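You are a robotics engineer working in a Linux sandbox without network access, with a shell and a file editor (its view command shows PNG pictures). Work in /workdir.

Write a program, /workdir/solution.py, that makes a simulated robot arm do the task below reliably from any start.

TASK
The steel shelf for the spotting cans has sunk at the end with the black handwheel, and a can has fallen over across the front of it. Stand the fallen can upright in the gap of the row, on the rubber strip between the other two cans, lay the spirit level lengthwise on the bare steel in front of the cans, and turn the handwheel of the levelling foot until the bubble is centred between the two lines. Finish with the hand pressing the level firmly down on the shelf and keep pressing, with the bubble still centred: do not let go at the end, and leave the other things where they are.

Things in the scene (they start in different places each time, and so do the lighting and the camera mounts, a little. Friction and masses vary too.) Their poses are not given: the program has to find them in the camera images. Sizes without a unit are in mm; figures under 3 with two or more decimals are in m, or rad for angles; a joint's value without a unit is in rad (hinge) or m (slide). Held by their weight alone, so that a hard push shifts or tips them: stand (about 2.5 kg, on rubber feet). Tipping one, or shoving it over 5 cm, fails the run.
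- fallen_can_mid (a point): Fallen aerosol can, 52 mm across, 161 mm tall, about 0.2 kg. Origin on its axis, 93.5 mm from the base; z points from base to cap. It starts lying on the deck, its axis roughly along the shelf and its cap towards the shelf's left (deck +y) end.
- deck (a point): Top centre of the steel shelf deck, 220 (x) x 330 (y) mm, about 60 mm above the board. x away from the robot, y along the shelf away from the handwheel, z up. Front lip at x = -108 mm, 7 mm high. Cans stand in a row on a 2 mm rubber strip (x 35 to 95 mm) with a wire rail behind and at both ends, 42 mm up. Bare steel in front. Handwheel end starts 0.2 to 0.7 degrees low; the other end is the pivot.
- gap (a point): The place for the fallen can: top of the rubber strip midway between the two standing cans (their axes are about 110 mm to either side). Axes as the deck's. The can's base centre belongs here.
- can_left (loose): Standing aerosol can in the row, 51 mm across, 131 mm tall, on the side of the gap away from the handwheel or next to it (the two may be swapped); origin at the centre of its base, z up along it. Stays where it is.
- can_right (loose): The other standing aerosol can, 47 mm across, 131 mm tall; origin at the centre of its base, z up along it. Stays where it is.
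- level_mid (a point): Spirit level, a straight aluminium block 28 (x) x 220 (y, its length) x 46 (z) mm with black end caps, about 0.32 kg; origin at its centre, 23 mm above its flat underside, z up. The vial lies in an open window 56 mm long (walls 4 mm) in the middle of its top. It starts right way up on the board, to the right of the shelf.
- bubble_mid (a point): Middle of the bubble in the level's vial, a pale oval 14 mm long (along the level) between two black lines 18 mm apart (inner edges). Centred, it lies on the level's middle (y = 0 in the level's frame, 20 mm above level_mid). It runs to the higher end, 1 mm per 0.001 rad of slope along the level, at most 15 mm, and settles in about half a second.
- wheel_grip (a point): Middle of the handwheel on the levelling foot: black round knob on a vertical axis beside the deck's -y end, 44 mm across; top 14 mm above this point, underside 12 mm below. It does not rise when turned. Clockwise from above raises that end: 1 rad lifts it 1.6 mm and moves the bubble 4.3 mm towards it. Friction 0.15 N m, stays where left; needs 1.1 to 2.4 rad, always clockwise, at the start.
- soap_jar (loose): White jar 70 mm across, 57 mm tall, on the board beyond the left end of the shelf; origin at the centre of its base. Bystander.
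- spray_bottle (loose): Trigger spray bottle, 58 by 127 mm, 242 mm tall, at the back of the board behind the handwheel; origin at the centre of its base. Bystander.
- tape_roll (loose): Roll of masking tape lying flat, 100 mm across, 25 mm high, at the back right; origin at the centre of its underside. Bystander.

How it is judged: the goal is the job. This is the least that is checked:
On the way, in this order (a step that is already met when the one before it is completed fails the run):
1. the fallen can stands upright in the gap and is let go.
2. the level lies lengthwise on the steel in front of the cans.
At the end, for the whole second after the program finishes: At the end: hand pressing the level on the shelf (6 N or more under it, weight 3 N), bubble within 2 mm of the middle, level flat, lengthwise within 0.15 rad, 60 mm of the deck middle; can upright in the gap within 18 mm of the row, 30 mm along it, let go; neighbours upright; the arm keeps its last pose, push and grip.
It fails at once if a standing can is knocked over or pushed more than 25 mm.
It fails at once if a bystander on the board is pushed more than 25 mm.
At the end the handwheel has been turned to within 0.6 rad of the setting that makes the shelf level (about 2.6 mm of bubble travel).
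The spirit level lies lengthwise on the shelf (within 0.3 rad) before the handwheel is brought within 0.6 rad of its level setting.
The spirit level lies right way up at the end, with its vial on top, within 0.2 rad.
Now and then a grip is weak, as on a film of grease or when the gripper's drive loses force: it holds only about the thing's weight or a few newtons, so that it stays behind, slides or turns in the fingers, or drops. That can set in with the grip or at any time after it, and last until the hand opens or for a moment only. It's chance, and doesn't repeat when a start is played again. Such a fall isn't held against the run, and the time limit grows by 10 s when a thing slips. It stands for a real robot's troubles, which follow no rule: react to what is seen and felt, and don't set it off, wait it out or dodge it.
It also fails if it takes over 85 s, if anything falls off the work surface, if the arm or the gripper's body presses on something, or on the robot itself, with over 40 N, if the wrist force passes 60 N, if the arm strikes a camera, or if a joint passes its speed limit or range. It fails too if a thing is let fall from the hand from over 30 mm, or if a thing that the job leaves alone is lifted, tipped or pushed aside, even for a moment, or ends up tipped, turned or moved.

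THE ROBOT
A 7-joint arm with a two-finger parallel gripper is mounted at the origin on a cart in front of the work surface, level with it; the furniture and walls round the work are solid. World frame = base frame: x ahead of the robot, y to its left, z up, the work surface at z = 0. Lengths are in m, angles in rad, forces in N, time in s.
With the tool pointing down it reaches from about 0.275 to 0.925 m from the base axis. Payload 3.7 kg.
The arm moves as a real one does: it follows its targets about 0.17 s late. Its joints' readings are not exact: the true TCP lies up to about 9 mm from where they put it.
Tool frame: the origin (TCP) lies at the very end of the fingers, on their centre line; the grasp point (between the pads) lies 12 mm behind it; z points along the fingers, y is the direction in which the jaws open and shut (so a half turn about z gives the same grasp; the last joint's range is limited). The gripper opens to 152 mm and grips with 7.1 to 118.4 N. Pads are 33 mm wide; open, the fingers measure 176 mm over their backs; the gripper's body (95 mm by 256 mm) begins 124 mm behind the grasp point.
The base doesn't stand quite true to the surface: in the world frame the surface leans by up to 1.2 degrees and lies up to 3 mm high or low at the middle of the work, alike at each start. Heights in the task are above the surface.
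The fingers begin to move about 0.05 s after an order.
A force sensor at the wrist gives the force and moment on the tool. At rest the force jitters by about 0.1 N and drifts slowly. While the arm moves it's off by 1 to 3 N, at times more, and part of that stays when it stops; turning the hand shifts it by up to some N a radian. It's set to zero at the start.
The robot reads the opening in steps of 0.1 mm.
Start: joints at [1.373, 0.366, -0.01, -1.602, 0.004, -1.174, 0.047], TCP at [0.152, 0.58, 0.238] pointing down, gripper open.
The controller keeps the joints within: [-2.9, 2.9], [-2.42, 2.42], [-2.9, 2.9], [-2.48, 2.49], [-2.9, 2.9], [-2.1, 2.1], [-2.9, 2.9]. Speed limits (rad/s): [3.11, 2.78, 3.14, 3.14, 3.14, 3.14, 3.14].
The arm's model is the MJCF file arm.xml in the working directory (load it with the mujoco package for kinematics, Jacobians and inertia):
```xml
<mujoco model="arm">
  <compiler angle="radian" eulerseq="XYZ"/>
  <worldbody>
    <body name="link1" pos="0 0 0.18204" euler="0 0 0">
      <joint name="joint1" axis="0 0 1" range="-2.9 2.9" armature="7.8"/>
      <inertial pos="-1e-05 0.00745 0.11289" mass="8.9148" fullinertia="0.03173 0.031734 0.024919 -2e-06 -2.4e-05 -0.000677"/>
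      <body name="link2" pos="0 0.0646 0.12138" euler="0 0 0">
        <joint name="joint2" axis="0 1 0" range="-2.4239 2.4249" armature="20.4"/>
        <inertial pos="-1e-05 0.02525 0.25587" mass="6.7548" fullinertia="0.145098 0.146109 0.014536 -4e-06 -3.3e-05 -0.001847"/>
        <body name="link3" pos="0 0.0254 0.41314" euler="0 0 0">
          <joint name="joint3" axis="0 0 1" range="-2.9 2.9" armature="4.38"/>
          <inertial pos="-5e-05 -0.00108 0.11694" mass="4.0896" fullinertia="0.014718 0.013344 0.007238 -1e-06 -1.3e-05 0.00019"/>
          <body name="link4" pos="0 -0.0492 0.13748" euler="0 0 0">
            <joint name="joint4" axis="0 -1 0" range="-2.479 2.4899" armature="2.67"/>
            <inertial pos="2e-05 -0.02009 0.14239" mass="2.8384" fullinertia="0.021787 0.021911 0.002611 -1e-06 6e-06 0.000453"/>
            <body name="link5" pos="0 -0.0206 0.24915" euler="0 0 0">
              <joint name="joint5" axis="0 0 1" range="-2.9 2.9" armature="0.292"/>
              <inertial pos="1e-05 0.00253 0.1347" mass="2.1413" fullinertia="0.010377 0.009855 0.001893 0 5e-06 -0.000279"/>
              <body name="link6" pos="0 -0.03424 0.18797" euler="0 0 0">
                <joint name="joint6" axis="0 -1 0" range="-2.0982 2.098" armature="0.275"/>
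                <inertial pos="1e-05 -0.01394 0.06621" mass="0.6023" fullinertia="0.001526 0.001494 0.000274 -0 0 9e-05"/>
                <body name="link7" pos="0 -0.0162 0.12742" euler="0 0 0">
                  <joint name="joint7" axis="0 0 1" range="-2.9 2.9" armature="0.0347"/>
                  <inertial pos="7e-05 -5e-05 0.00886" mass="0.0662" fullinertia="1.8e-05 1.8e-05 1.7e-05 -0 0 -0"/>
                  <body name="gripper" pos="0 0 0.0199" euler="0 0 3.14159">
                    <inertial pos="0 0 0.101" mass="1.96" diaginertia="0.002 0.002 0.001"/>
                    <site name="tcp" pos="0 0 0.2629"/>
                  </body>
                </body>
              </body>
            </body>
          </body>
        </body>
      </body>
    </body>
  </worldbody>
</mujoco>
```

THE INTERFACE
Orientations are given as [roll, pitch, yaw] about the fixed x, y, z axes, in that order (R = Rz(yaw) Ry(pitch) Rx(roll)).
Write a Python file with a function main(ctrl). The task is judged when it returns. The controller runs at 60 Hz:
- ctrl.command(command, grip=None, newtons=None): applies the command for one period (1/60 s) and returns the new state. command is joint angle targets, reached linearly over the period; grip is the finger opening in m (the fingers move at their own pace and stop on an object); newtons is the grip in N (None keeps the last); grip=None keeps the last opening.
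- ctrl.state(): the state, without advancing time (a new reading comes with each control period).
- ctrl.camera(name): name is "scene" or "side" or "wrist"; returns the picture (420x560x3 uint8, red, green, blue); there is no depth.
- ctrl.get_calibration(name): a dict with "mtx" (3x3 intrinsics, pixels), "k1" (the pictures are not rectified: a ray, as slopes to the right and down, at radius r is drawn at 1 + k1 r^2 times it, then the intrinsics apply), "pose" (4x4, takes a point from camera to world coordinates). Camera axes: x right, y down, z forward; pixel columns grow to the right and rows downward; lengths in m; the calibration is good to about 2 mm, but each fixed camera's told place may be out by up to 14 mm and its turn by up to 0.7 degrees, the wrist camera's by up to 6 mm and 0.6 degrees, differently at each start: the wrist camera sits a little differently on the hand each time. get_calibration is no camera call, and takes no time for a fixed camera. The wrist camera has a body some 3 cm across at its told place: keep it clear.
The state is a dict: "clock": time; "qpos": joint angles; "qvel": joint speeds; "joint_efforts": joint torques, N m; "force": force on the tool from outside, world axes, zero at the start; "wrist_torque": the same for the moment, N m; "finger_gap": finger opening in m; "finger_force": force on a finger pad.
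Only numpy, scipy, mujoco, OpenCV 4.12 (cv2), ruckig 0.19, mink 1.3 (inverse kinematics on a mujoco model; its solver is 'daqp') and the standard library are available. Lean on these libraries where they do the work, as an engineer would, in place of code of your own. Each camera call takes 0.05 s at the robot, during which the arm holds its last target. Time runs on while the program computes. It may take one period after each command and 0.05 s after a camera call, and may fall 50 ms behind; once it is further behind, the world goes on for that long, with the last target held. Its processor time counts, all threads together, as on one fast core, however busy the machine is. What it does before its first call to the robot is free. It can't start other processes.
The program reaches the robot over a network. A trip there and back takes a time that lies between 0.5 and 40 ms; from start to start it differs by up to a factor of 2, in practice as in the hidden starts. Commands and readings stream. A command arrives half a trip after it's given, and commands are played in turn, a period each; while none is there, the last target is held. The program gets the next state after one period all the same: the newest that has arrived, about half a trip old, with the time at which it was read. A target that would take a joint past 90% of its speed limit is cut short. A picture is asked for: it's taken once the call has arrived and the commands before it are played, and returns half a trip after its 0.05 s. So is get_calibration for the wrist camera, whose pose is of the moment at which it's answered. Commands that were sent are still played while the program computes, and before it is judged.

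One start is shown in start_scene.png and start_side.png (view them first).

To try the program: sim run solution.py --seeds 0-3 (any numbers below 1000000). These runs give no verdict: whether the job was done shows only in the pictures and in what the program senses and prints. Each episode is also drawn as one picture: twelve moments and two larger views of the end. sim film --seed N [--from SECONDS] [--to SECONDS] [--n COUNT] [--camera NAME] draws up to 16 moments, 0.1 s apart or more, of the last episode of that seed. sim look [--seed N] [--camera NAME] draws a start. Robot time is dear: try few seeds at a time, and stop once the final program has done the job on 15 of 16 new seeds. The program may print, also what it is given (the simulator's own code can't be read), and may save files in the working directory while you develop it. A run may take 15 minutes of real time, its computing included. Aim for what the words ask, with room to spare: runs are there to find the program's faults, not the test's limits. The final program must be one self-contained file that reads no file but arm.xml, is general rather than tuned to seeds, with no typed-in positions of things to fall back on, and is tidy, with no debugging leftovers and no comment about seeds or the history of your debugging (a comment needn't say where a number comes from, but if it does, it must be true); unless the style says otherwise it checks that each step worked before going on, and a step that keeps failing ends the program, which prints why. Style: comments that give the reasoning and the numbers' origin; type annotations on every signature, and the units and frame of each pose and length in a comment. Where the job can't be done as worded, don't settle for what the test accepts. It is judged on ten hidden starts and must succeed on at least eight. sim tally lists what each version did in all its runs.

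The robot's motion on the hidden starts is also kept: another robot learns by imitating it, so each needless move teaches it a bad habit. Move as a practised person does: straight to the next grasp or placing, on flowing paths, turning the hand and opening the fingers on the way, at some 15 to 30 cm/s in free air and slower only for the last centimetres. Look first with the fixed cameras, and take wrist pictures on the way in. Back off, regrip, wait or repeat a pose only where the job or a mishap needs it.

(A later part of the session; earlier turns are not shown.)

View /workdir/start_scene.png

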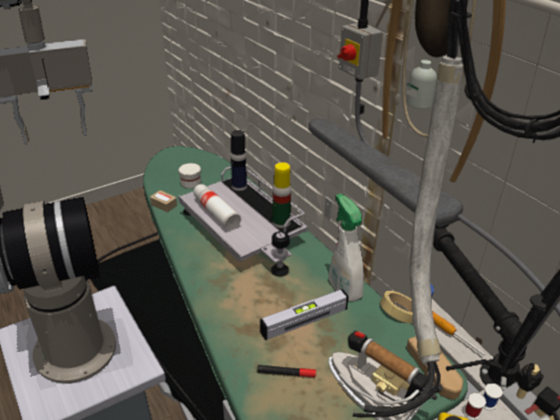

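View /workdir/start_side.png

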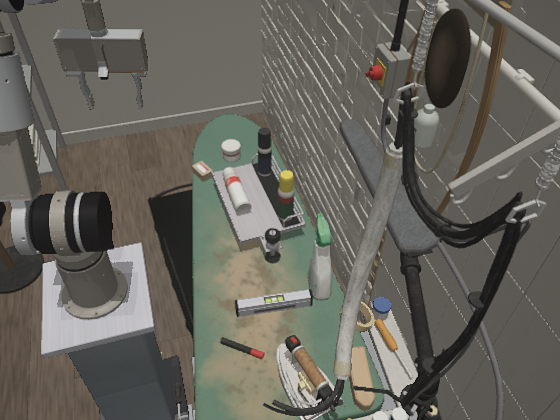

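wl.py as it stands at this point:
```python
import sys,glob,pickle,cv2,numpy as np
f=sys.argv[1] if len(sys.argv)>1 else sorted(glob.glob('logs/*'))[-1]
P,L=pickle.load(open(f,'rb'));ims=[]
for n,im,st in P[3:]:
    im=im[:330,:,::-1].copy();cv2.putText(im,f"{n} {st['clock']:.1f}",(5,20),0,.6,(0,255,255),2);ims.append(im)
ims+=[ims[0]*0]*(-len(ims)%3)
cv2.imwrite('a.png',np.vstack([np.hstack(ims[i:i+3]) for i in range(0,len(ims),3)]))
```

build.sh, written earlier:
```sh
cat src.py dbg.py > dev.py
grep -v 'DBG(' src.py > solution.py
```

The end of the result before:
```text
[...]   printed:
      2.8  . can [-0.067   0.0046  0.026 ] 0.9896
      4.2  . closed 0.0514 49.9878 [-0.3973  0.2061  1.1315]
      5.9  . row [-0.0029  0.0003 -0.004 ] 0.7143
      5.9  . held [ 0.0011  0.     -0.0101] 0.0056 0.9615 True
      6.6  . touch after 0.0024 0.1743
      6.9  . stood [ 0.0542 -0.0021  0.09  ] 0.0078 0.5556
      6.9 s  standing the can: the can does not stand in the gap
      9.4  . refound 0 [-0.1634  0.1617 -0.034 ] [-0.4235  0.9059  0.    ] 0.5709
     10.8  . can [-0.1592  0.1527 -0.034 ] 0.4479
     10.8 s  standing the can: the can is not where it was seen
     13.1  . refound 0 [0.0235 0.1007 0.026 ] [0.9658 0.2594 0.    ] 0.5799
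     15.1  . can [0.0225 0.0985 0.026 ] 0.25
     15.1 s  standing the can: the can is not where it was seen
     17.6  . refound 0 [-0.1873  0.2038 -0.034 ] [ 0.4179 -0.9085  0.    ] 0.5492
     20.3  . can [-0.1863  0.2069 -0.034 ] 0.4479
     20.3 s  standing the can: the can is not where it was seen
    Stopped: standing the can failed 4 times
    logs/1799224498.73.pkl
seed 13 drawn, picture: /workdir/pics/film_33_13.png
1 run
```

```bash
cd /workdir; cat o1.txt; python wl.py logs/1799224498.73.pkl; cp a.png b.png;  python wl.py logs/1799224483.83.pkl
```

View /workdir/a.png

View /workdir/b.png

```text
seed 11: ran (1.72 s, 0.25 s of it while the program computed)
  peaks (forces smoothed over 0.04 s; joint_speed as a share of its limit): {'wrist_N': 0.03, 'joint_speed': 0.0}
  printed:
      0.2  . deck [0.5257 0.175  0.0663] [ 0.0128 -0.0026 -0.1342] 0.9167
      0.2  . deck [0.5042 0.1551 0.0612] [ 0.0028 -0.0053 -0.1396] 0.975
      0.3  . start [array([0.0659, 0.1033, 0.002 ]), array([ 0.066 , -0.1099,  0.002 ])] [0.0707 0.1181 0.026 ] 0.75 [ 0.026  -0.3753 -0.037 ] 0.9635
      0.4  . plan [-0.0325  0.      0.16  ] -0.0027
    Stopped: there is no room for the hand at the can
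    logs/1799224471.22.pkl
1 run
```

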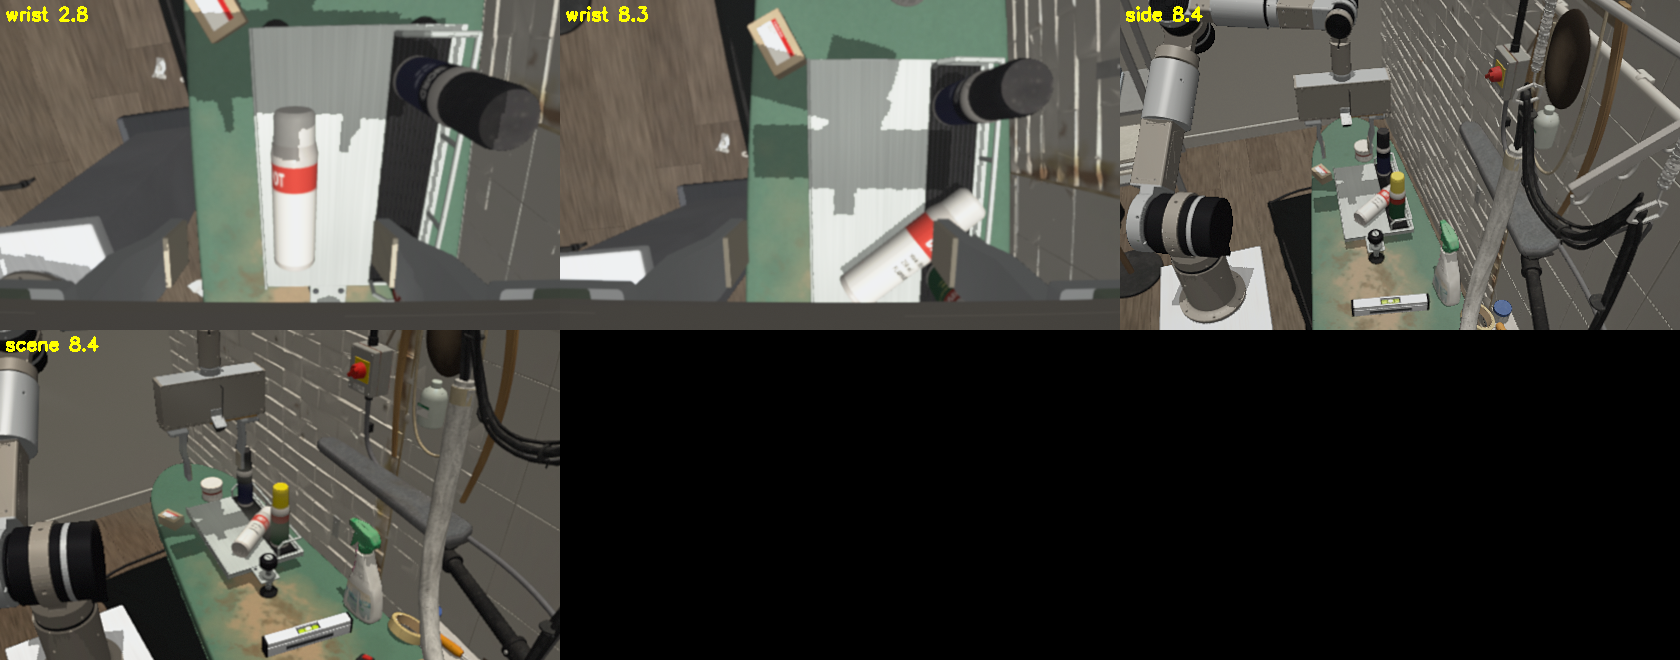

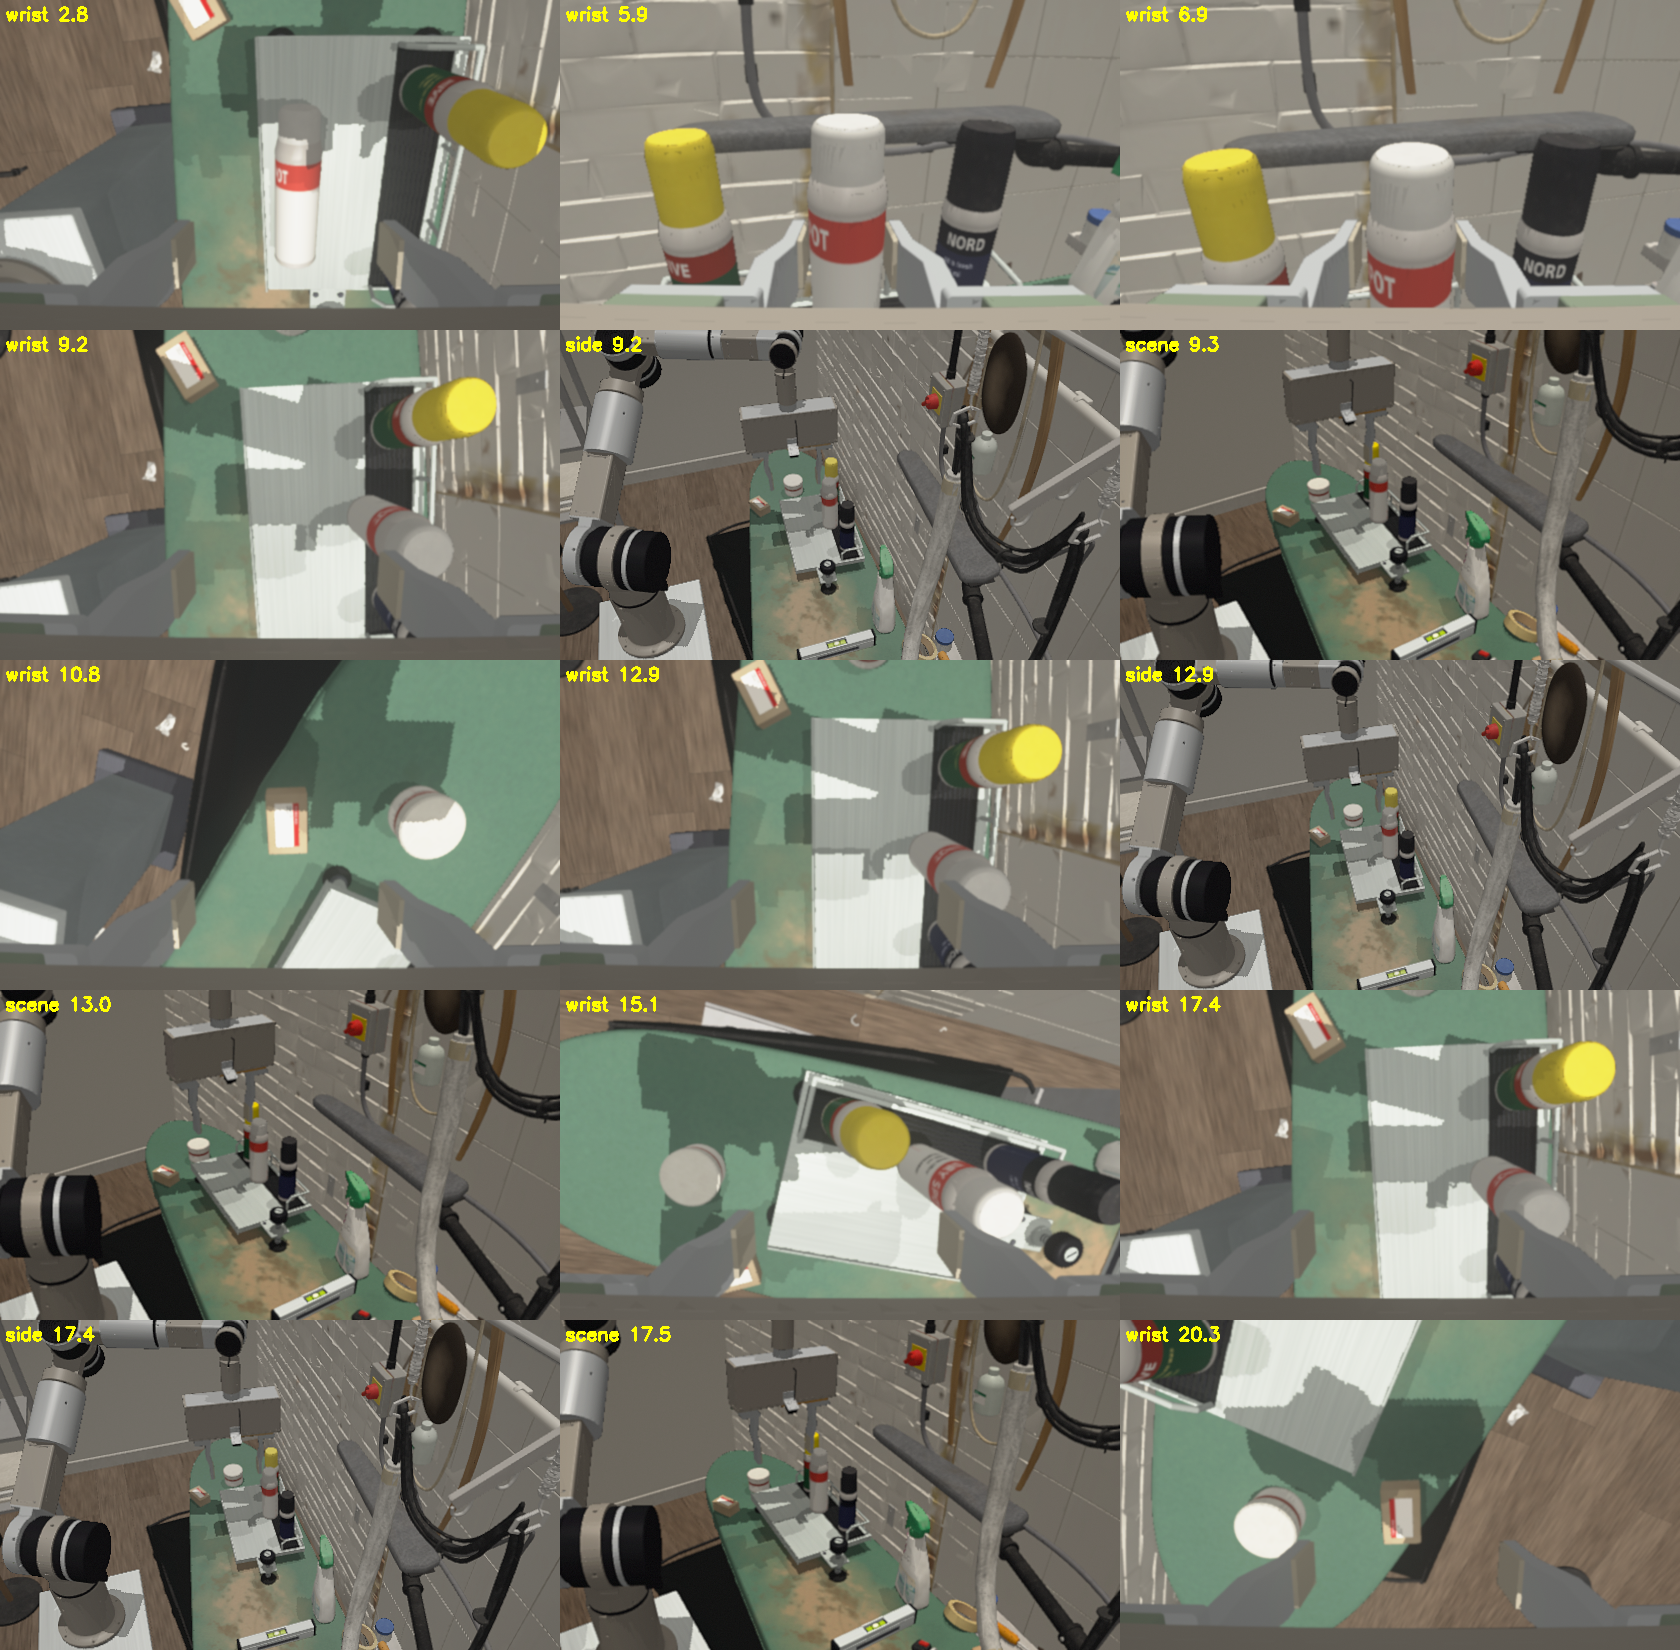

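```bash
cd /workdir && wc -l src.py && sed -n 1,520p src.py
```

```bash
cd /workdir && sed -n 520,1200p src.py
```

```bash
cd /workdir && cat dbg.py build.sh u.py inj.py wl.py t5.py cap.py; ls -t logs | head; ls cap; sim tally
```

```text
1297 src.py
"""Stand the fallen can in its row, level the shelf with a spirit level, and hold the level down.

The fixed cameras find things roughly; one wrist picture on the way in to each grasp or placing
refines that.  Every measurement is a fit of the thing's known outline to the edges in a picture.

Lengths are in m, angles in rad, forces in N.  A pose is a 4x4 matrix that takes points from the
named thing's frame (as on the task sheet) to the world frame, unless a comment names another frame.
"""
from __future__ import annotations

from collections import deque
from dataclasses import dataclass, replace
from typing import Any, Callable, Sequence

import cv2
import mink
import mujoco
import numpy as np
from scipy.spatial.transform import Rotation

Array = np.ndarray
X, Y, Z = np.eye(3)
cv2.setNumThreads(1)

# ---------------------------------------------------------------- sizes of things (m)
# From the task sheet.
DECK_HALF_X, DECK_HALF_Y, DECK_HEIGHT, LIP_HEIGHT = 0.110, 0.165, 0.060, 0.007
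STRIP_FRONT, STRIP_BACK, STRIP_TOP = 0.035, 0.095, 0.002   # deck frame
ROW_X, ROW_PITCH = 0.065, 0.110                            # deck frame
CAN_RADIUS, CAN_MID = 0.026, 0.0935
LEVEL_HALF = np.array([0.014, 0.110, 0.023])
KNOB_RADIUS = 0.022
BUBBLE_HEIGHT, BUBBLE_PER_RAD = 0.020, 0.0043
# Measured in wrist pictures.  The cans are taller than the sheet says: with its cap the fallen one
# is twice CAN_MID long.
CAN_BAND = (0.0103, 0.0393)   # its red band, along its axis from its origin
CAP_RADIUS = 0.022
ROW_CAN_HEIGHT = 0.181
VIAL_TOP = 0.0215   # level's frame
KNOB_TOP = np.array([-0.0215, -0.215, 0.060])   # deck frame; it is part of the shelf

# Boxes (x0, x1, y0, y1, z0, z1) in the tool frame, measured in pictures of the hand: the body, its
# guide rails, a bracket and the camera; then a finger from tip to carriage, y from the pad's face.
BODY_BOXES = np.array([(-0.033, 0.033, -0.128, 0.128, -0.27, -0.158), (-0.028, 0.028, -0.126, 0.126, -0.158, -0.149),
                       (-0.065, -0.033, -0.015, 0.015, -0.19, -0.140), (0.055, 0.096, -0.021, 0.021, -0.263, -0.221)])
FINGER_BOXES = np.array([(-0.0165, 0.0165, 0, 0.012, -0.046, 0), (-0.0165, 0.0165, 0, 0.017, -0.062, -0.046),
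                         (-0.0165, 0.0165, 0, 0.022, -0.136, -0.062), (-0.028, 0.028, 0, 0.045, -0.149, -0.136)])


class StepFailed(Exception):
    """The job cannot go on; the message says why."""


class Mishap(Exception):
    """Something slipped or was in the way; the step is worth another try."""


# ---------------------------------------------------------------- poses
def pose(position: Sequence[float] = (0, 0, 0), rotvec: Sequence[float] = (0, 0, 0)) -> Array:
    """Pose from a position (m) and a rotation vector (rad)."""
    out = np.eye(4)
    out[:3, :3] = cv2.Rodrigues(np.asarray(rotvec, float))[0]
    out[:3, 3] = position
    return out


def inv(frame: Array) -> Array:
    return np.linalg.inv(frame)


def apply(frame: Array, points: Sequence) -> Array:
    """Take points (..., 3; m) through a pose."""
    return np.asarray(points) @ frame[:3, :3].T + frame[:3, 3]


def shifted(frame: Array, offset: Array) -> Array:
    """The pose moved by an offset (m) along the axes of the frame it is given in."""
    return pose(offset) @ frame


def backed(tool: Array, distance: float) -> Array:
    """The tool pose drawn back along the fingers by `distance` (m)."""
    return tool @ pose(-distance * Z)


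def hand_down(yaw: float) -> Array:
    """Tool pointing down, with its x axis (the camera's side) turned `yaw` (rad) from the x axis."""
    return pose(rotvec=yaw * Z) @ pose(rotvec=np.pi * X)


def tilt(frame: Array) -> float:
    """Angle (rad) between a pose's z axis and that of the frame it is given in."""
    return float(np.arccos(np.clip(frame[2, 2], -1, 1)))


def unit(vectors: Array) -> Array:
    return vectors / np.maximum(np.linalg.norm(vectors, axis=-1, keepdims=True), 1e-12)


def corners(boxes: Array) -> Array:
    """The eight corners (m) of each box (x0, x1, y0, y1, z0, z1)."""
    return np.array([[(x, y, z) for x in box[:2] for y in box[2:4] for z in box[4:]] for box in boxes])


def finger_boxes(opening: float) -> Array:
    """The boxes of the +y finger (tool frame, m) at an opening (m)."""
    return FINGER_BOXES + opening / 2 * np.array([0, 0, 1, 1, 0, 0])


# ---------------------------------------------------------------- pictures
@dataclass
class View:
    """A picture with the calibration and the camera pose that go with it."""
    image: Array    # float32; red, green, blue; 0..255
    mtx: Array
    k1: float
    pose: Array
    hidden: Array | None = None   # pixels that show the hand itself

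    def project(self, points: Array) -> Array:
        """Pixels of points (m) given in the same frame as the camera's pose."""
        local = (points - self.pose[:3, 3]) @ self.pose[:3, :3]
        slope = local[..., :2] / np.maximum(local[..., 2:], 1e-3)
        # The radius is capped so that rays far outside the picture cannot fold back into it.
        slope = slope * (1 + self.k1 * np.minimum((slope ** 2).sum(-1, keepdims=True), 1.5))
        return slope * np.diag(self.mtx)[:2] + self.mtx[:2, 2]

    def sample(self, pixels: Array) -> Array:
        """Colours at a 2-d array of pixels."""
        return cv2.remap(self.image, pixels.astype(np.float32), None, cv2.INTER_LINEAR,
                         borderMode=cv2.BORDER_REPLICATE)

    def shows(self, pixels: Array) -> Array:
        """Which of the pixels lie in the picture and clear of the hand."""
        inside = np.clip(pixels, 3, np.array(self.image.shape[1::-1]) - 4)
        shown = (inside == pixels).all(-1)
        if self.hidden is not None:
            shown &= self.hidden[inside[..., 1].astype(int), inside[..., 0].astype(int)] == 0
        return shown

    def on_plane(self, pixel: Array, height: float) -> Array:
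        """The point (m) at which a pixel's ray meets the plane z = height."""
        slope = cv2.undistortPoints(np.array([[pixel]], float), self.mtx, np.array([self.k1, 0, 0, 0]))
        ray = self.pose[:3, :3] @ np.append(slope.ravel(), 1)
        return self.pose[:3, 3] + ray * (height - self.pose[2, 3]) / ray[2]

    def within(self, frame: Array) -> View:
        """The same view with the camera's pose given in `frame`."""
        return replace(self, pose=inv(frame) @ self.pose)


def hand_mask(view: View, opening: float) -> Array:
    """Pixels of a wrist view (tool frame) that the hand covers at an opening (m)."""
    mask = np.zeros(view.image.shape[:2], np.uint8)
    mask[int(view.project(np.array([BODY_BOXES[0, 1], 0, BODY_BOXES[0, 5]]))[1]) - 4:] = 1
    for side in (-1, 1):
        for box in corners(finger_boxes(opening)) * [1, side, 1]:
            cv2.fillConvexPoly(mask, cv2.convexHull(view.project(box).astype(np.int32)), 1)
    return cv2.dilate(mask, np.ones((3, 3)))


def blobs(mask: Array, least: int) -> list[Array]:
    """Centres (pixels) of the mask's patches of at least `least` pixels, largest first."""
    _, _, stats, centres = cv2.connectedComponentsWithStats(mask.astype(np.uint8))
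    order = 1 + np.argsort(-stats[1:, cv2.CC_STAT_AREA])
    return [centres[i] for i in order if stats[i, cv2.CC_STAT_AREA] >= least]


def is_red(colour: Array) -> Array:
    """The fallen can's band.  Ratios, so that the test holds in shadow too."""
    red, green, blue = np.moveaxis(colour, -1, 0)
    return (red > 1.7 * green) & (red > 1.7 * blue) & (red > 50)


def is_lime(colour: Array) -> Array:
    """The liquid in the level's vial."""
    red, green, blue = np.moveaxis(colour, -1, 0)
    return (green > 0.97 * red) & (red > 1.35 * blue) & (green > 1.6 * blue) & (green > 60)


# ---------------------------------------------------------------- outline fitting
# An outline is an (n, 10) array: a point on an edge (m), the edge's direction and a direction to its
# inner side, all in the thing's frame, and +1 / -1 / 0 for an inner side that is brighter / darker / either.
Outline = Callable[[Array], Array]   # from the camera's place in the thing's frame (m) to the edges it sees


def edge(start: Sequence[float], end: Sequence[float], inward: Array, count: int, bright: int = 0) -> Array:
    """Outline of `count` points on a straight edge (m)."""
    start, end = np.asarray(start, float), np.asarray(end, float)
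    points = start + np.outer((np.arange(count) + 0.5) / count, end - start)
    return np.hstack([points, np.tile([*unit(end - start), *inward, bright], (count, 1))])


def ring(radius: float, height: float, angles: Array, inward: Array | None = None, bright: int = 0) -> Array:
    """Outline on a circle about z (m, rad); its inner side is the centre unless a direction is given."""
    out = np.column_stack([np.cos(angles), np.sin(angles), 0 * angles])
    along = np.column_stack([-out[:, 1], out[:, 0], 0 * angles])
    inner = -out if inward is None else np.tile(inward, (len(out), 1))
    return np.column_stack([radius * out + height * Z, along, inner, np.full(len(out), bright)])


def flanks(eye: Array, radius: float, low: float, high: float, count: int) -> Array:
    """Outline of the two sides of a cylinder about z, as seen from `eye` (cylinder's frame, m)."""
    bearing = np.arctan2(eye[1], eye[0])
    spread = np.arccos(radius / max(np.hypot(eye[0], eye[1]), radius))
    outs = [np.array([np.cos(a), np.sin(a), 0]) for a in (bearing - spread, bearing + spread)]
    return np.vstack([edge(radius * o + low * Z, radius * o + high * Z, -o, count) for o in outs])


def fit_outline(views: Sequence[View], outline: Outline, place: Callable[[Array], Array],
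                spread: Sequence[float]) -> tuple[Array, float]:
    """Lay a thing's outline on the edges in the pictures.

    place(x) gives the thing's pose for parameters x (m, rad), which are expected within `spread`
    (one sigma) of zero.  Returns the pose and its support: the share of the visible outline that
    lies on an edge.  Two rounds of sampling find the best overall match, which shadows and covered
    parts hardly mislead; least squares then refines it.
    """
    spread = np.asarray(spread, float)
    rng = np.random.default_rng(0)
    x = np.zeros(len(spread))   # in sigmas
    for search in (1.0, 0.15, 0.0):
        frame = place(x * spread)
        nudged = [place((x + 0.01 * axis) * spread) for axis in np.eye(len(x))]
        seen = [edge_normals(view, outline, frame, nudged) for view in views]
        gain = np.vstack([s[3] for s in seen]) / 0.01   # pixels across the edge per sigma
        if len(gain) < 12:
            return frame, 0.0
        reach = int(np.clip(2.5 * search * np.linalg.norm(gain, axis=1).max(), 3, 45))
        offsets = np.arange(-reach, reach + 0.25, 0.5)
        strength = np.vstack([edge_strength(view, *s[:3], offsets) for view, s in zip(views, seen)])
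        if search:
            x = x + sampled_match(strength, gain, x, search, rng)
    step, support = refined_match(strength, offsets, gain, x)
    return place((x + step) * spread), support


def edge_normals(view: View, outline: Outline, frame: Array,
                 nudged: Sequence[Array]) -> tuple[Array, Array, Array, Array]:
    """For the visible points of an outline at the pose `frame`: their pixels, inward normals and
    polarity, and how far (pixels) each of the `nudged` poses moves them along the normals."""
    edges = outline(apply(inv(frame), view.pose[:3, 3]))
    points = edges[:, :3]
    pixels = view.project(apply(frame, points))
    along = unit(view.project(apply(frame, points + 1e-4 * edges[:, 3:6])) - pixels)
    inward = view.project(apply(frame, points + 1e-4 * edges[:, 6:9])) - pixels
    normals = unit(inward - along * (inward * along).sum(1, keepdims=True))
    moved = np.column_stack([((view.project(apply(n, points)) - pixels) * normals).sum(1) for n in nudged])
    shown = view.shows(pixels)
    return pixels[shown], normals[shown], edges[shown, 9], moved[shown]


def edge_strength(view: View, pixels: Array, normals: Array, bright: Array, offsets: Array) -> Array:
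    """How much like an edge (0..1) the picture is at each offset (pixels, half a pixel apart) along each normal."""
    if not len(pixels):
        return np.zeros((0, len(offsets)), np.float32)
    wider = np.concatenate([offsets[0] - [1.0, 0.5], offsets, offsets[-1] + [0.5, 1.0]])
    colours = view.sample(pixels[:, None] + wider[:, None] * normals[:, None])
    change = colours[:, 4:] - colours[:, :-4]
    shade = unit(colours[:, 4:] + colours[:, :-4])
    light = (change * shade).sum(-1)
    # A shadow changes only the brightness, so a change of hue counts three times as much.
    hue = 3 * np.linalg.norm(change - light[..., None] * shade, axis=-1)
    light = np.where(light * bright[:, None] < 0, 0, light)
    contrast = np.hypot(light, hue) / (colours.mean((1, 2))[:, None] + 30)
    return (contrast / (contrast + 0.15)).astype(np.float32)


def sampled_match(strength: Array, gain: Array, x: Array, search: float, rng: np.random.Generator) -> Array:
    """Cross-entropy search for the parameter step (sigmas) that gathers the most edge strength."""
    count, width = strength.shape
    starts = np.arange(count) * width
    mean, cov = np.zeros(len(x)), np.eye(len(x)) * search ** 2
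    for _ in range(8):
        steps = rng.multivariate_normal(mean, cov, 300)
        shifts = 2 * steps @ gain.T   # in half pixels, as the strength is sampled
        blur = max(0.25 * shifts.std(0).mean(), 0.5)
        smooth = cv2.GaussianBlur(strength, (2 * int(2.5 * blur) + 1, 1), blur).ravel()
        columns = np.clip(shifts + width / 2, 0, width - 1).astype(int)
        score = smooth[starts + columns].sum(1) - 0.5 * ((x + steps) ** 2).sum(1)
        best = steps[np.argsort(-score)[:25]]
        mean = best.mean(0)
        cov = 0.85 * np.cov(best.T) + 0.15 * cov
    return mean


def refined_match(strength: Array, offsets: Array, gain: Array, x: Array) -> tuple[Array, float]:
    """Robust least-squares step (sigmas) on to the nearest edges, and the support that results."""
    peak = 1 + np.argmax(strength[:, 1:-1] * np.exp(-(offsets[1:-1] / 3) ** 2), axis=1)
    before, top, after = (strength[np.arange(len(gain)), peak + k] for k in (-1, 0, 1))
    found = offsets[peak] + 0.25 * np.clip((before - after) / np.minimum(before - 2 * top + after, -1e-6), -1, 1)
    step = np.zeros(len(x))
    for _ in range(6):
        # Cauchy weights for an error of half a pixel; the identity term is the prior on the parameters.
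        weight = 4 * top ** 2 / (1 + ((found - gain @ step) / 0.5) ** 2)
        step = np.linalg.solve(gain.T * weight @ gain + np.eye(len(x)), gain.T @ (weight * found) - x)
    return step, float(np.mean((np.abs(found - gain @ step) < 1.2) & (top > 0.25)))


def free_about(frame: Array, axes: Sequence[int]) -> Callable[[Array], Array]:
    """Parameters that move a pose along (0..2; m) and turn it about (3..5; rad) its own axes."""
    def place(x: Array) -> Array:
        twist = np.zeros(6)
        twist[list(axes)] = x
        return frame @ pose(twist[:3], twist[3:])
    return place


def in_jaws(held: Array) -> Callable[[Array], Array]:
    """Parameters for what the pads let a held thing (tool frame) do: slide along them (m) and turn (rad)."""
    return lambda x: pose((x[0], 0, x[1]), x[2] * Y) @ held


def best_fit(views: Sequence[View], outline: Outline, guesses: Sequence[Array],
             freedom: Callable[[Array], Callable[[Array], Array]], spread: Sequence[float]) -> tuple[Array, float]:
    """Fit from the three guessed poses that lie on the most edge; returns the best pose and its support."""
    def promise(guess: Array) -> float:
        offsets = np.arange(-3, 3.25, 0.5)
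        return sum(edge_strength(view, *edge_normals(view, outline, guess, [guess])[:3], offsets).max(1).sum()
                   for view in views)

    fits = [fit_outline(views, outline, freedom(guess), spread) for guess in sorted(guesses, key=promise)[-3:]]
    return max(fits, key=lambda fit: fit[1], default=(np.eye(4), 0.0))


# ---------------------------------------------------------------- the things' outlines
# Sizes here that are not on the task sheet were measured in the pictures.
def finger_outline(opening: float) -> Array:
    """Tool frame: the rubber of both pads at an opening (m), and the edge of the gripper's body."""
    half, near, far, thick = 0.0153, -0.046, -0.0025, 0.0033
    parts = [edge((0.033, -0.055, -0.160), (0.033, 0.055, -0.160), -X, 16)]
    for side in (-1, 1):
        face, back = side * opening / 2, side * (opening / 2 + thick)
        parts += [edge((-half, face, far), (half, face, far), -Z, 10),
                  edge((-half, face, near), (-half, face, far), X, 10),
                  edge((half, back, near), (half, back, far), -X, 10),
                  edge((-half, back, near), (half, back, near), -side * Y, 10, 1),
                  edge((-half, face, near), (half, face, near), side * Y, 10, 1)]
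    return np.vstack(parts)


def deck_outline(eye: Array) -> Array:
    """Deck frame: the bare steel, less the handwheel's bracket, and the strip between the cans."""
    x, y = DECK_HALF_X, DECK_HALF_Y
    return np.vstack([edge((STRIP_FRONT, -0.15, 0.001), (STRIP_FRONT, 0.15, 0.001), -X, 36, 1),
                      edge((STRIP_BACK, -0.07, STRIP_TOP), (STRIP_BACK, 0.07, STRIP_TOP), X, 8, 1),
                      edge((-x, -y, LIP_HEIGHT), (-x, y, LIP_HEIGHT), X, 30),
                      edge((-0.1, y, 0), (0.03, y, 0), -Y, 24, 1),
                      edge((-0.1, -y, 0), (-0.05, -y, 0), Y, 14, 1),
                      edge((0.006, -y, 0), (0.03, -y, 0), Y, 8, 1)])


def can_outline(eye: Array) -> Array:
    """Frame of the fallen can: its sides, its cap, its two ends and both edges of the red band."""
    near = np.arctan2(eye[1], eye[0]) + np.linspace(-1.1, 1.1, 10)
    radius = CAN_RADIUS - 0.0003
    # Of an end that faces the camera, it is the far rim that stands against the background.
    ends = [ring(size, end * CAN_MID, near + np.pi * (end * eye[2] > CAN_MID), -end * Z)
            for size, end in ((radius - 0.001, -1), (CAP_RADIUS - 0.002, 1))]
    return np.vstack([flanks(eye, radius, -0.085, CAN_BAND[0], 14), flanks(eye, radius, *CAN_BAND, 10),
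                      flanks(eye, CAP_RADIUS, 0.070, 0.09, 4), *ends,
                      ring(radius, CAN_BAND[0], near, Z, -1), ring(radius, CAN_BAND[1], near, -Z, -1)])


def row_can_outline(eye: Array) -> Array:
    """Frame of a standing can: the far rim and sides of its cap, and the sides of its body."""
    far = np.arctan2(eye[1], eye[0]) + np.pi + np.linspace(-1.3, 1.3, 10)
    return np.vstack([ring(0.019, ROW_CAN_HEIGHT, far), flanks(eye, 0.020, 0.135, 0.175, 8),
                      flanks(eye, 0.0245, 0.05, 0.115, 8)])


def vial_outline(eye: Array) -> Array:
    """Frame of the level: the liquid in the vial."""
    top = LEVEL_HALF[2]
    # The vial's axis is 9 mm down in the window: its sides are taken where the rays to them cross the top.
    parallax = eye[0] * 0.009 / (eye[2] - top + 0.009)
    parts = []
    for side in (-1, 1):
        x = np.clip(side * 0.0082 + parallax, -0.010, 0.010)
        parts += [edge((x, -0.023, top), (x, 0.023, top), -side * X, 14),
                  edge((-0.003, side * 0.0249, VIAL_TOP), (0.003, side * 0.0249, VIAL_TOP), -side * Y, 6, 1)]
    return np.vstack(parts)


def level_outline(eye: Array) -> Array:
    """Frame of the level: its bright, slightly bevelled top between the black caps, and the vial."""
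    x, y, z = LEVEL_HALF - (0.0005, 0.0053, 0)
    parts = [vial_outline(eye)]
    for side in (-1, 1):
        parts += [edge((side * x, -0.1, z), (side * x, 0.1, z), -side * X, 20, 1),
                  edge((-0.012, side * y, z), (0.012, side * y, z), -side * Y, 8, 1)]
    return np.vstack(parts)


def knob_outline(eye: Array) -> Array:
    """Frame of the knob's top: the bright screw head in its middle."""
    return ring(0.010, 0, np.linspace(0, 2 * np.pi, 28, endpoint=False), bright=1)


# ---------------------------------------------------------------- finding the things
SUPPORT = 0.45   # least share of an outline on edges for a thing to count as seen


def correct_mount(view: View, opening: float) -> Array:
    """True pose of the wrist camera in the tool frame, from a view with the told one."""
    told = view.pose
    fingers, support = fit_outline([view], lambda eye: finger_outline(opening),
                                   lambda x: told @ pose(x[:3], x[3:]) @ inv(told), [0.003] * 3 + [0.005] * 3)
    if support < SUPPORT:
        raise StepFailed("the fingers are not recognised in the wrist picture")
    return inv(fingers) @ told


def search_deck(view: View) -> Array:
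    """Rough pose of the deck: a pale grey rectangle in darker or coloured surroundings, anywhere in reach."""
    cell = 0.005
    xs, ys = np.arange(0.15, 0.9, cell), np.arange(-0.6, 0.7, cell)
    grid = np.stack(np.broadcast_arrays(xs[None], ys[:, None], DECK_HEIGHT), -1)
    plan = view.sample(view.project(grid))
    light = plan.mean(-1)
    steel = np.clip(light / np.percentile(light, 95), 0, 0.8) - 1.5 * np.ptp(plan, axis=-1) / (light + 20)
    u, v = np.meshgrid(*[np.arange(-0.2, 0.2 + cell / 2, cell)] * 2)
    best = (-np.inf, np.eye(4))
    for yaw in np.arange(-0.6, 0.61, 0.075):
        x, y = u * np.cos(yaw) + v * np.sin(yaw), np.abs(v * np.cos(yaw) - u * np.sin(yaw))
        bare = (x > -DECK_HALF_X) & (x < STRIP_FRONT) & (y < DECK_HALF_Y)
        around = (x > -DECK_HALF_X - 0.025) & (x < STRIP_BACK) & (y < DECK_HALF_Y + 0.025) & ~bare
        template = (bare / bare.sum() - around / around.sum()).astype(np.float32)
        _, score, _, (col, row) = cv2.minMaxLoc(cv2.matchTemplate(steel.astype(np.float32), template, cv2.TM_CCORR))
        if score > best[0]:
            best = (score, pose(grid[row + len(u) // 2, col + len(u) // 2], yaw * Z))
    return best[1]


def fit_deck(view: View, guess: Array, spread: Sequence[float]) -> Array:
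    """Deck pose from one picture; `spread` is the doubt in the guess along (m) and about (rad) its axes."""
    deck, support = fit_outline([view], deck_outline, free_about(guess, range(6)), spread)
    DBG("deck", deck[:3, 3], Rotation.from_matrix(deck[:3, :3]).as_rotvec(), support)
    if support < SUPPORT:
        raise StepFailed("the shelf is not recognised")
    return deck


def fit_row_can(views: Sequence[View], side: int) -> Array:
    """Base centre (m) of the standing can on one side (+1, -1) of the gap; all in the deck frame."""
    guess = pose((ROW_X, side * ROW_PITCH, STRIP_TOP))
    can, support = fit_outline(views, row_can_outline, free_about(guess, (0, 1)), (0.006, 0.008))
    if support < SUPPORT:
        raise StepFailed("a standing can is not recognised")
    return can[:3, 3]


def looks_like_can(view: View, can: Array) -> bool:
    """Whether the picture shows a red band and a white body at this pose; other things are red too."""
    eye = apply(inv(can), view.pose[:3, 3])
    heights = np.concatenate([np.mean(CAN_BAND) + np.linspace(-0.008, 0.008, 5), np.linspace(-0.06, 0.005, 9)])
    across = np.array([-0.5, 0, 0.5]) + np.arctan2(eye[1], eye[0])
    pixels = view.project(apply(can, [ring(CAN_RADIUS, height, across)[:, :3] for height in heights]))
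    colours, shown = view.sample(pixels), view.shows(pixels)
    white = (np.ptp(colours, axis=-1) < 0.3 * colours.max(-1)) & (colours.max(-1) > 60)
    return is_red(colours[:5]).mean() > 0.3 and white[5:][shown[5:]].sum() > 0.7 * shown[5:].sum()


def resting_places(view: View, pixel: Array, height: float) -> list[Array]:
    """Points (m) of deck or board under something seen at `pixel`, `height` (m) above them; deck frame."""
    places = []
    for floor in (0.0, -DECK_HEIGHT):
        place = view.on_plane(pixel, floor + height) - height * Z
        on_deck = abs(place[0]) < DECK_HALF_X and abs(place[1]) < DECK_HALF_Y
        if on_deck == (floor == 0) and np.hypot(place[0], place[1]) < 0.55:
            places.append(place)
    return places


def lying_can(centre: Array, yaw: float) -> Array:
    """Pose of a can at `centre` (m) with its x axis down and its cap turned `yaw` (rad) from +y."""
    return pose(centre, yaw * Z) @ pose(rotvec=-np.pi / 2 * X) @ pose(rotvec=np.pi / 2 * Z)


def search_lying_can(views: Sequence[View], yaws: Sequence[float]) -> tuple[Array, float]:
    """Pose and support of the can lying at about one of the `yaws` (rad); all in the deck frame."""
    # The visible part of the band is about half a radius above the can's axis.
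    guesses = [lying_can(place + CAN_RADIUS * Z, yaw) @ pose(-np.mean(CAN_BAND) * Z)
               for pixel in blobs(is_red(views[0].image), 30)[:8]
               for place in resting_places(views[0], pixel, 1.6 * CAN_RADIUS) for yaw in yaws]
    guesses = [guess for guess in guesses if looks_like_can(views[0], guess)]
    return best_fit(views, can_outline, guesses, lambda can: free_about(can, (1, 2, 3)), (0.006, 0.006, 0.12))


def search_standing_can(views: Sequence[View]) -> tuple[Array, float]:
    """Pose and support of the fallen can if it has come to stand on its base; all in the deck frame."""
    # The visible part of the band is nearer to the camera than the can's axis is.
    guesses = [pose(place + 0.02 * unit((place - views[0].pose[:3, 3]) * [1, 1, 0]) + CAN_MID * Z)
               for pixel in blobs(is_red(views[0].image), 30)[:8]
               for place in resting_places(views[0], pixel, CAN_MID + np.mean(CAN_BAND))]
    guesses = [guess for guess in guesses if looks_like_can(views[0], guess)]
    return best_fit(views, can_outline, guesses, lambda can: free_about(can, (0, 1)), (0.006, 0.006))


def search_level(views: Sequence[View]) -> tuple[Array, float]:
    """Pose and support of the level, right way up on the deck or the board; all in the deck frame."""
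    # The bubble and the lines cut the liquid into pieces, which the dilation joins again.
    size = int(0.02 * views[0].mtx[0, 0] / views[0].pose[2, 3])
    lime = cv2.dilate(is_lime(views[0].image).astype(np.uint8), np.ones((size, size)))
    guesses = [pose(place + LEVEL_HALF[2] * Z, yaw * Z) for pixel in blobs(lime, 2 * size ** 2)[:3]
               for place in resting_places(views[0], pixel, 0.041) for yaw in np.arange(0, np.pi, 0.12)]
    guesses = [guess for guess in guesses if looks_like_level(views[0], guess)]
    return best_fit(views, level_outline, guesses, lambda level: free_about(level, (0, 1, 5)), (0.004, 0.008, 0.06))


def vial_colours(view: View, level: Array, ys: Array) -> Array:
    """Colours along the vial at the bubble's height, at `ys` (level's frame, m)."""
    grid = np.stack(np.broadcast_arrays(np.linspace(-0.002, 0.002, 5)[:, None], ys, BUBBLE_HEIGHT), -1)
    return view.sample(view.project(apply(level, grid))).mean(0)


def looks_like_level(view: View, level: Array) -> bool:
    """Whether the picture shows the vial's liquid, with no yellow or green beyond it, at this pose."""
    return (is_lime(vial_colours(view, level, np.linspace(-0.022, 0.022, 23))).mean() > 0.25
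            and not is_lime(vial_colours(view, level, np.array([-0.07, -0.05, 0.05, 0.07]))).any())
```

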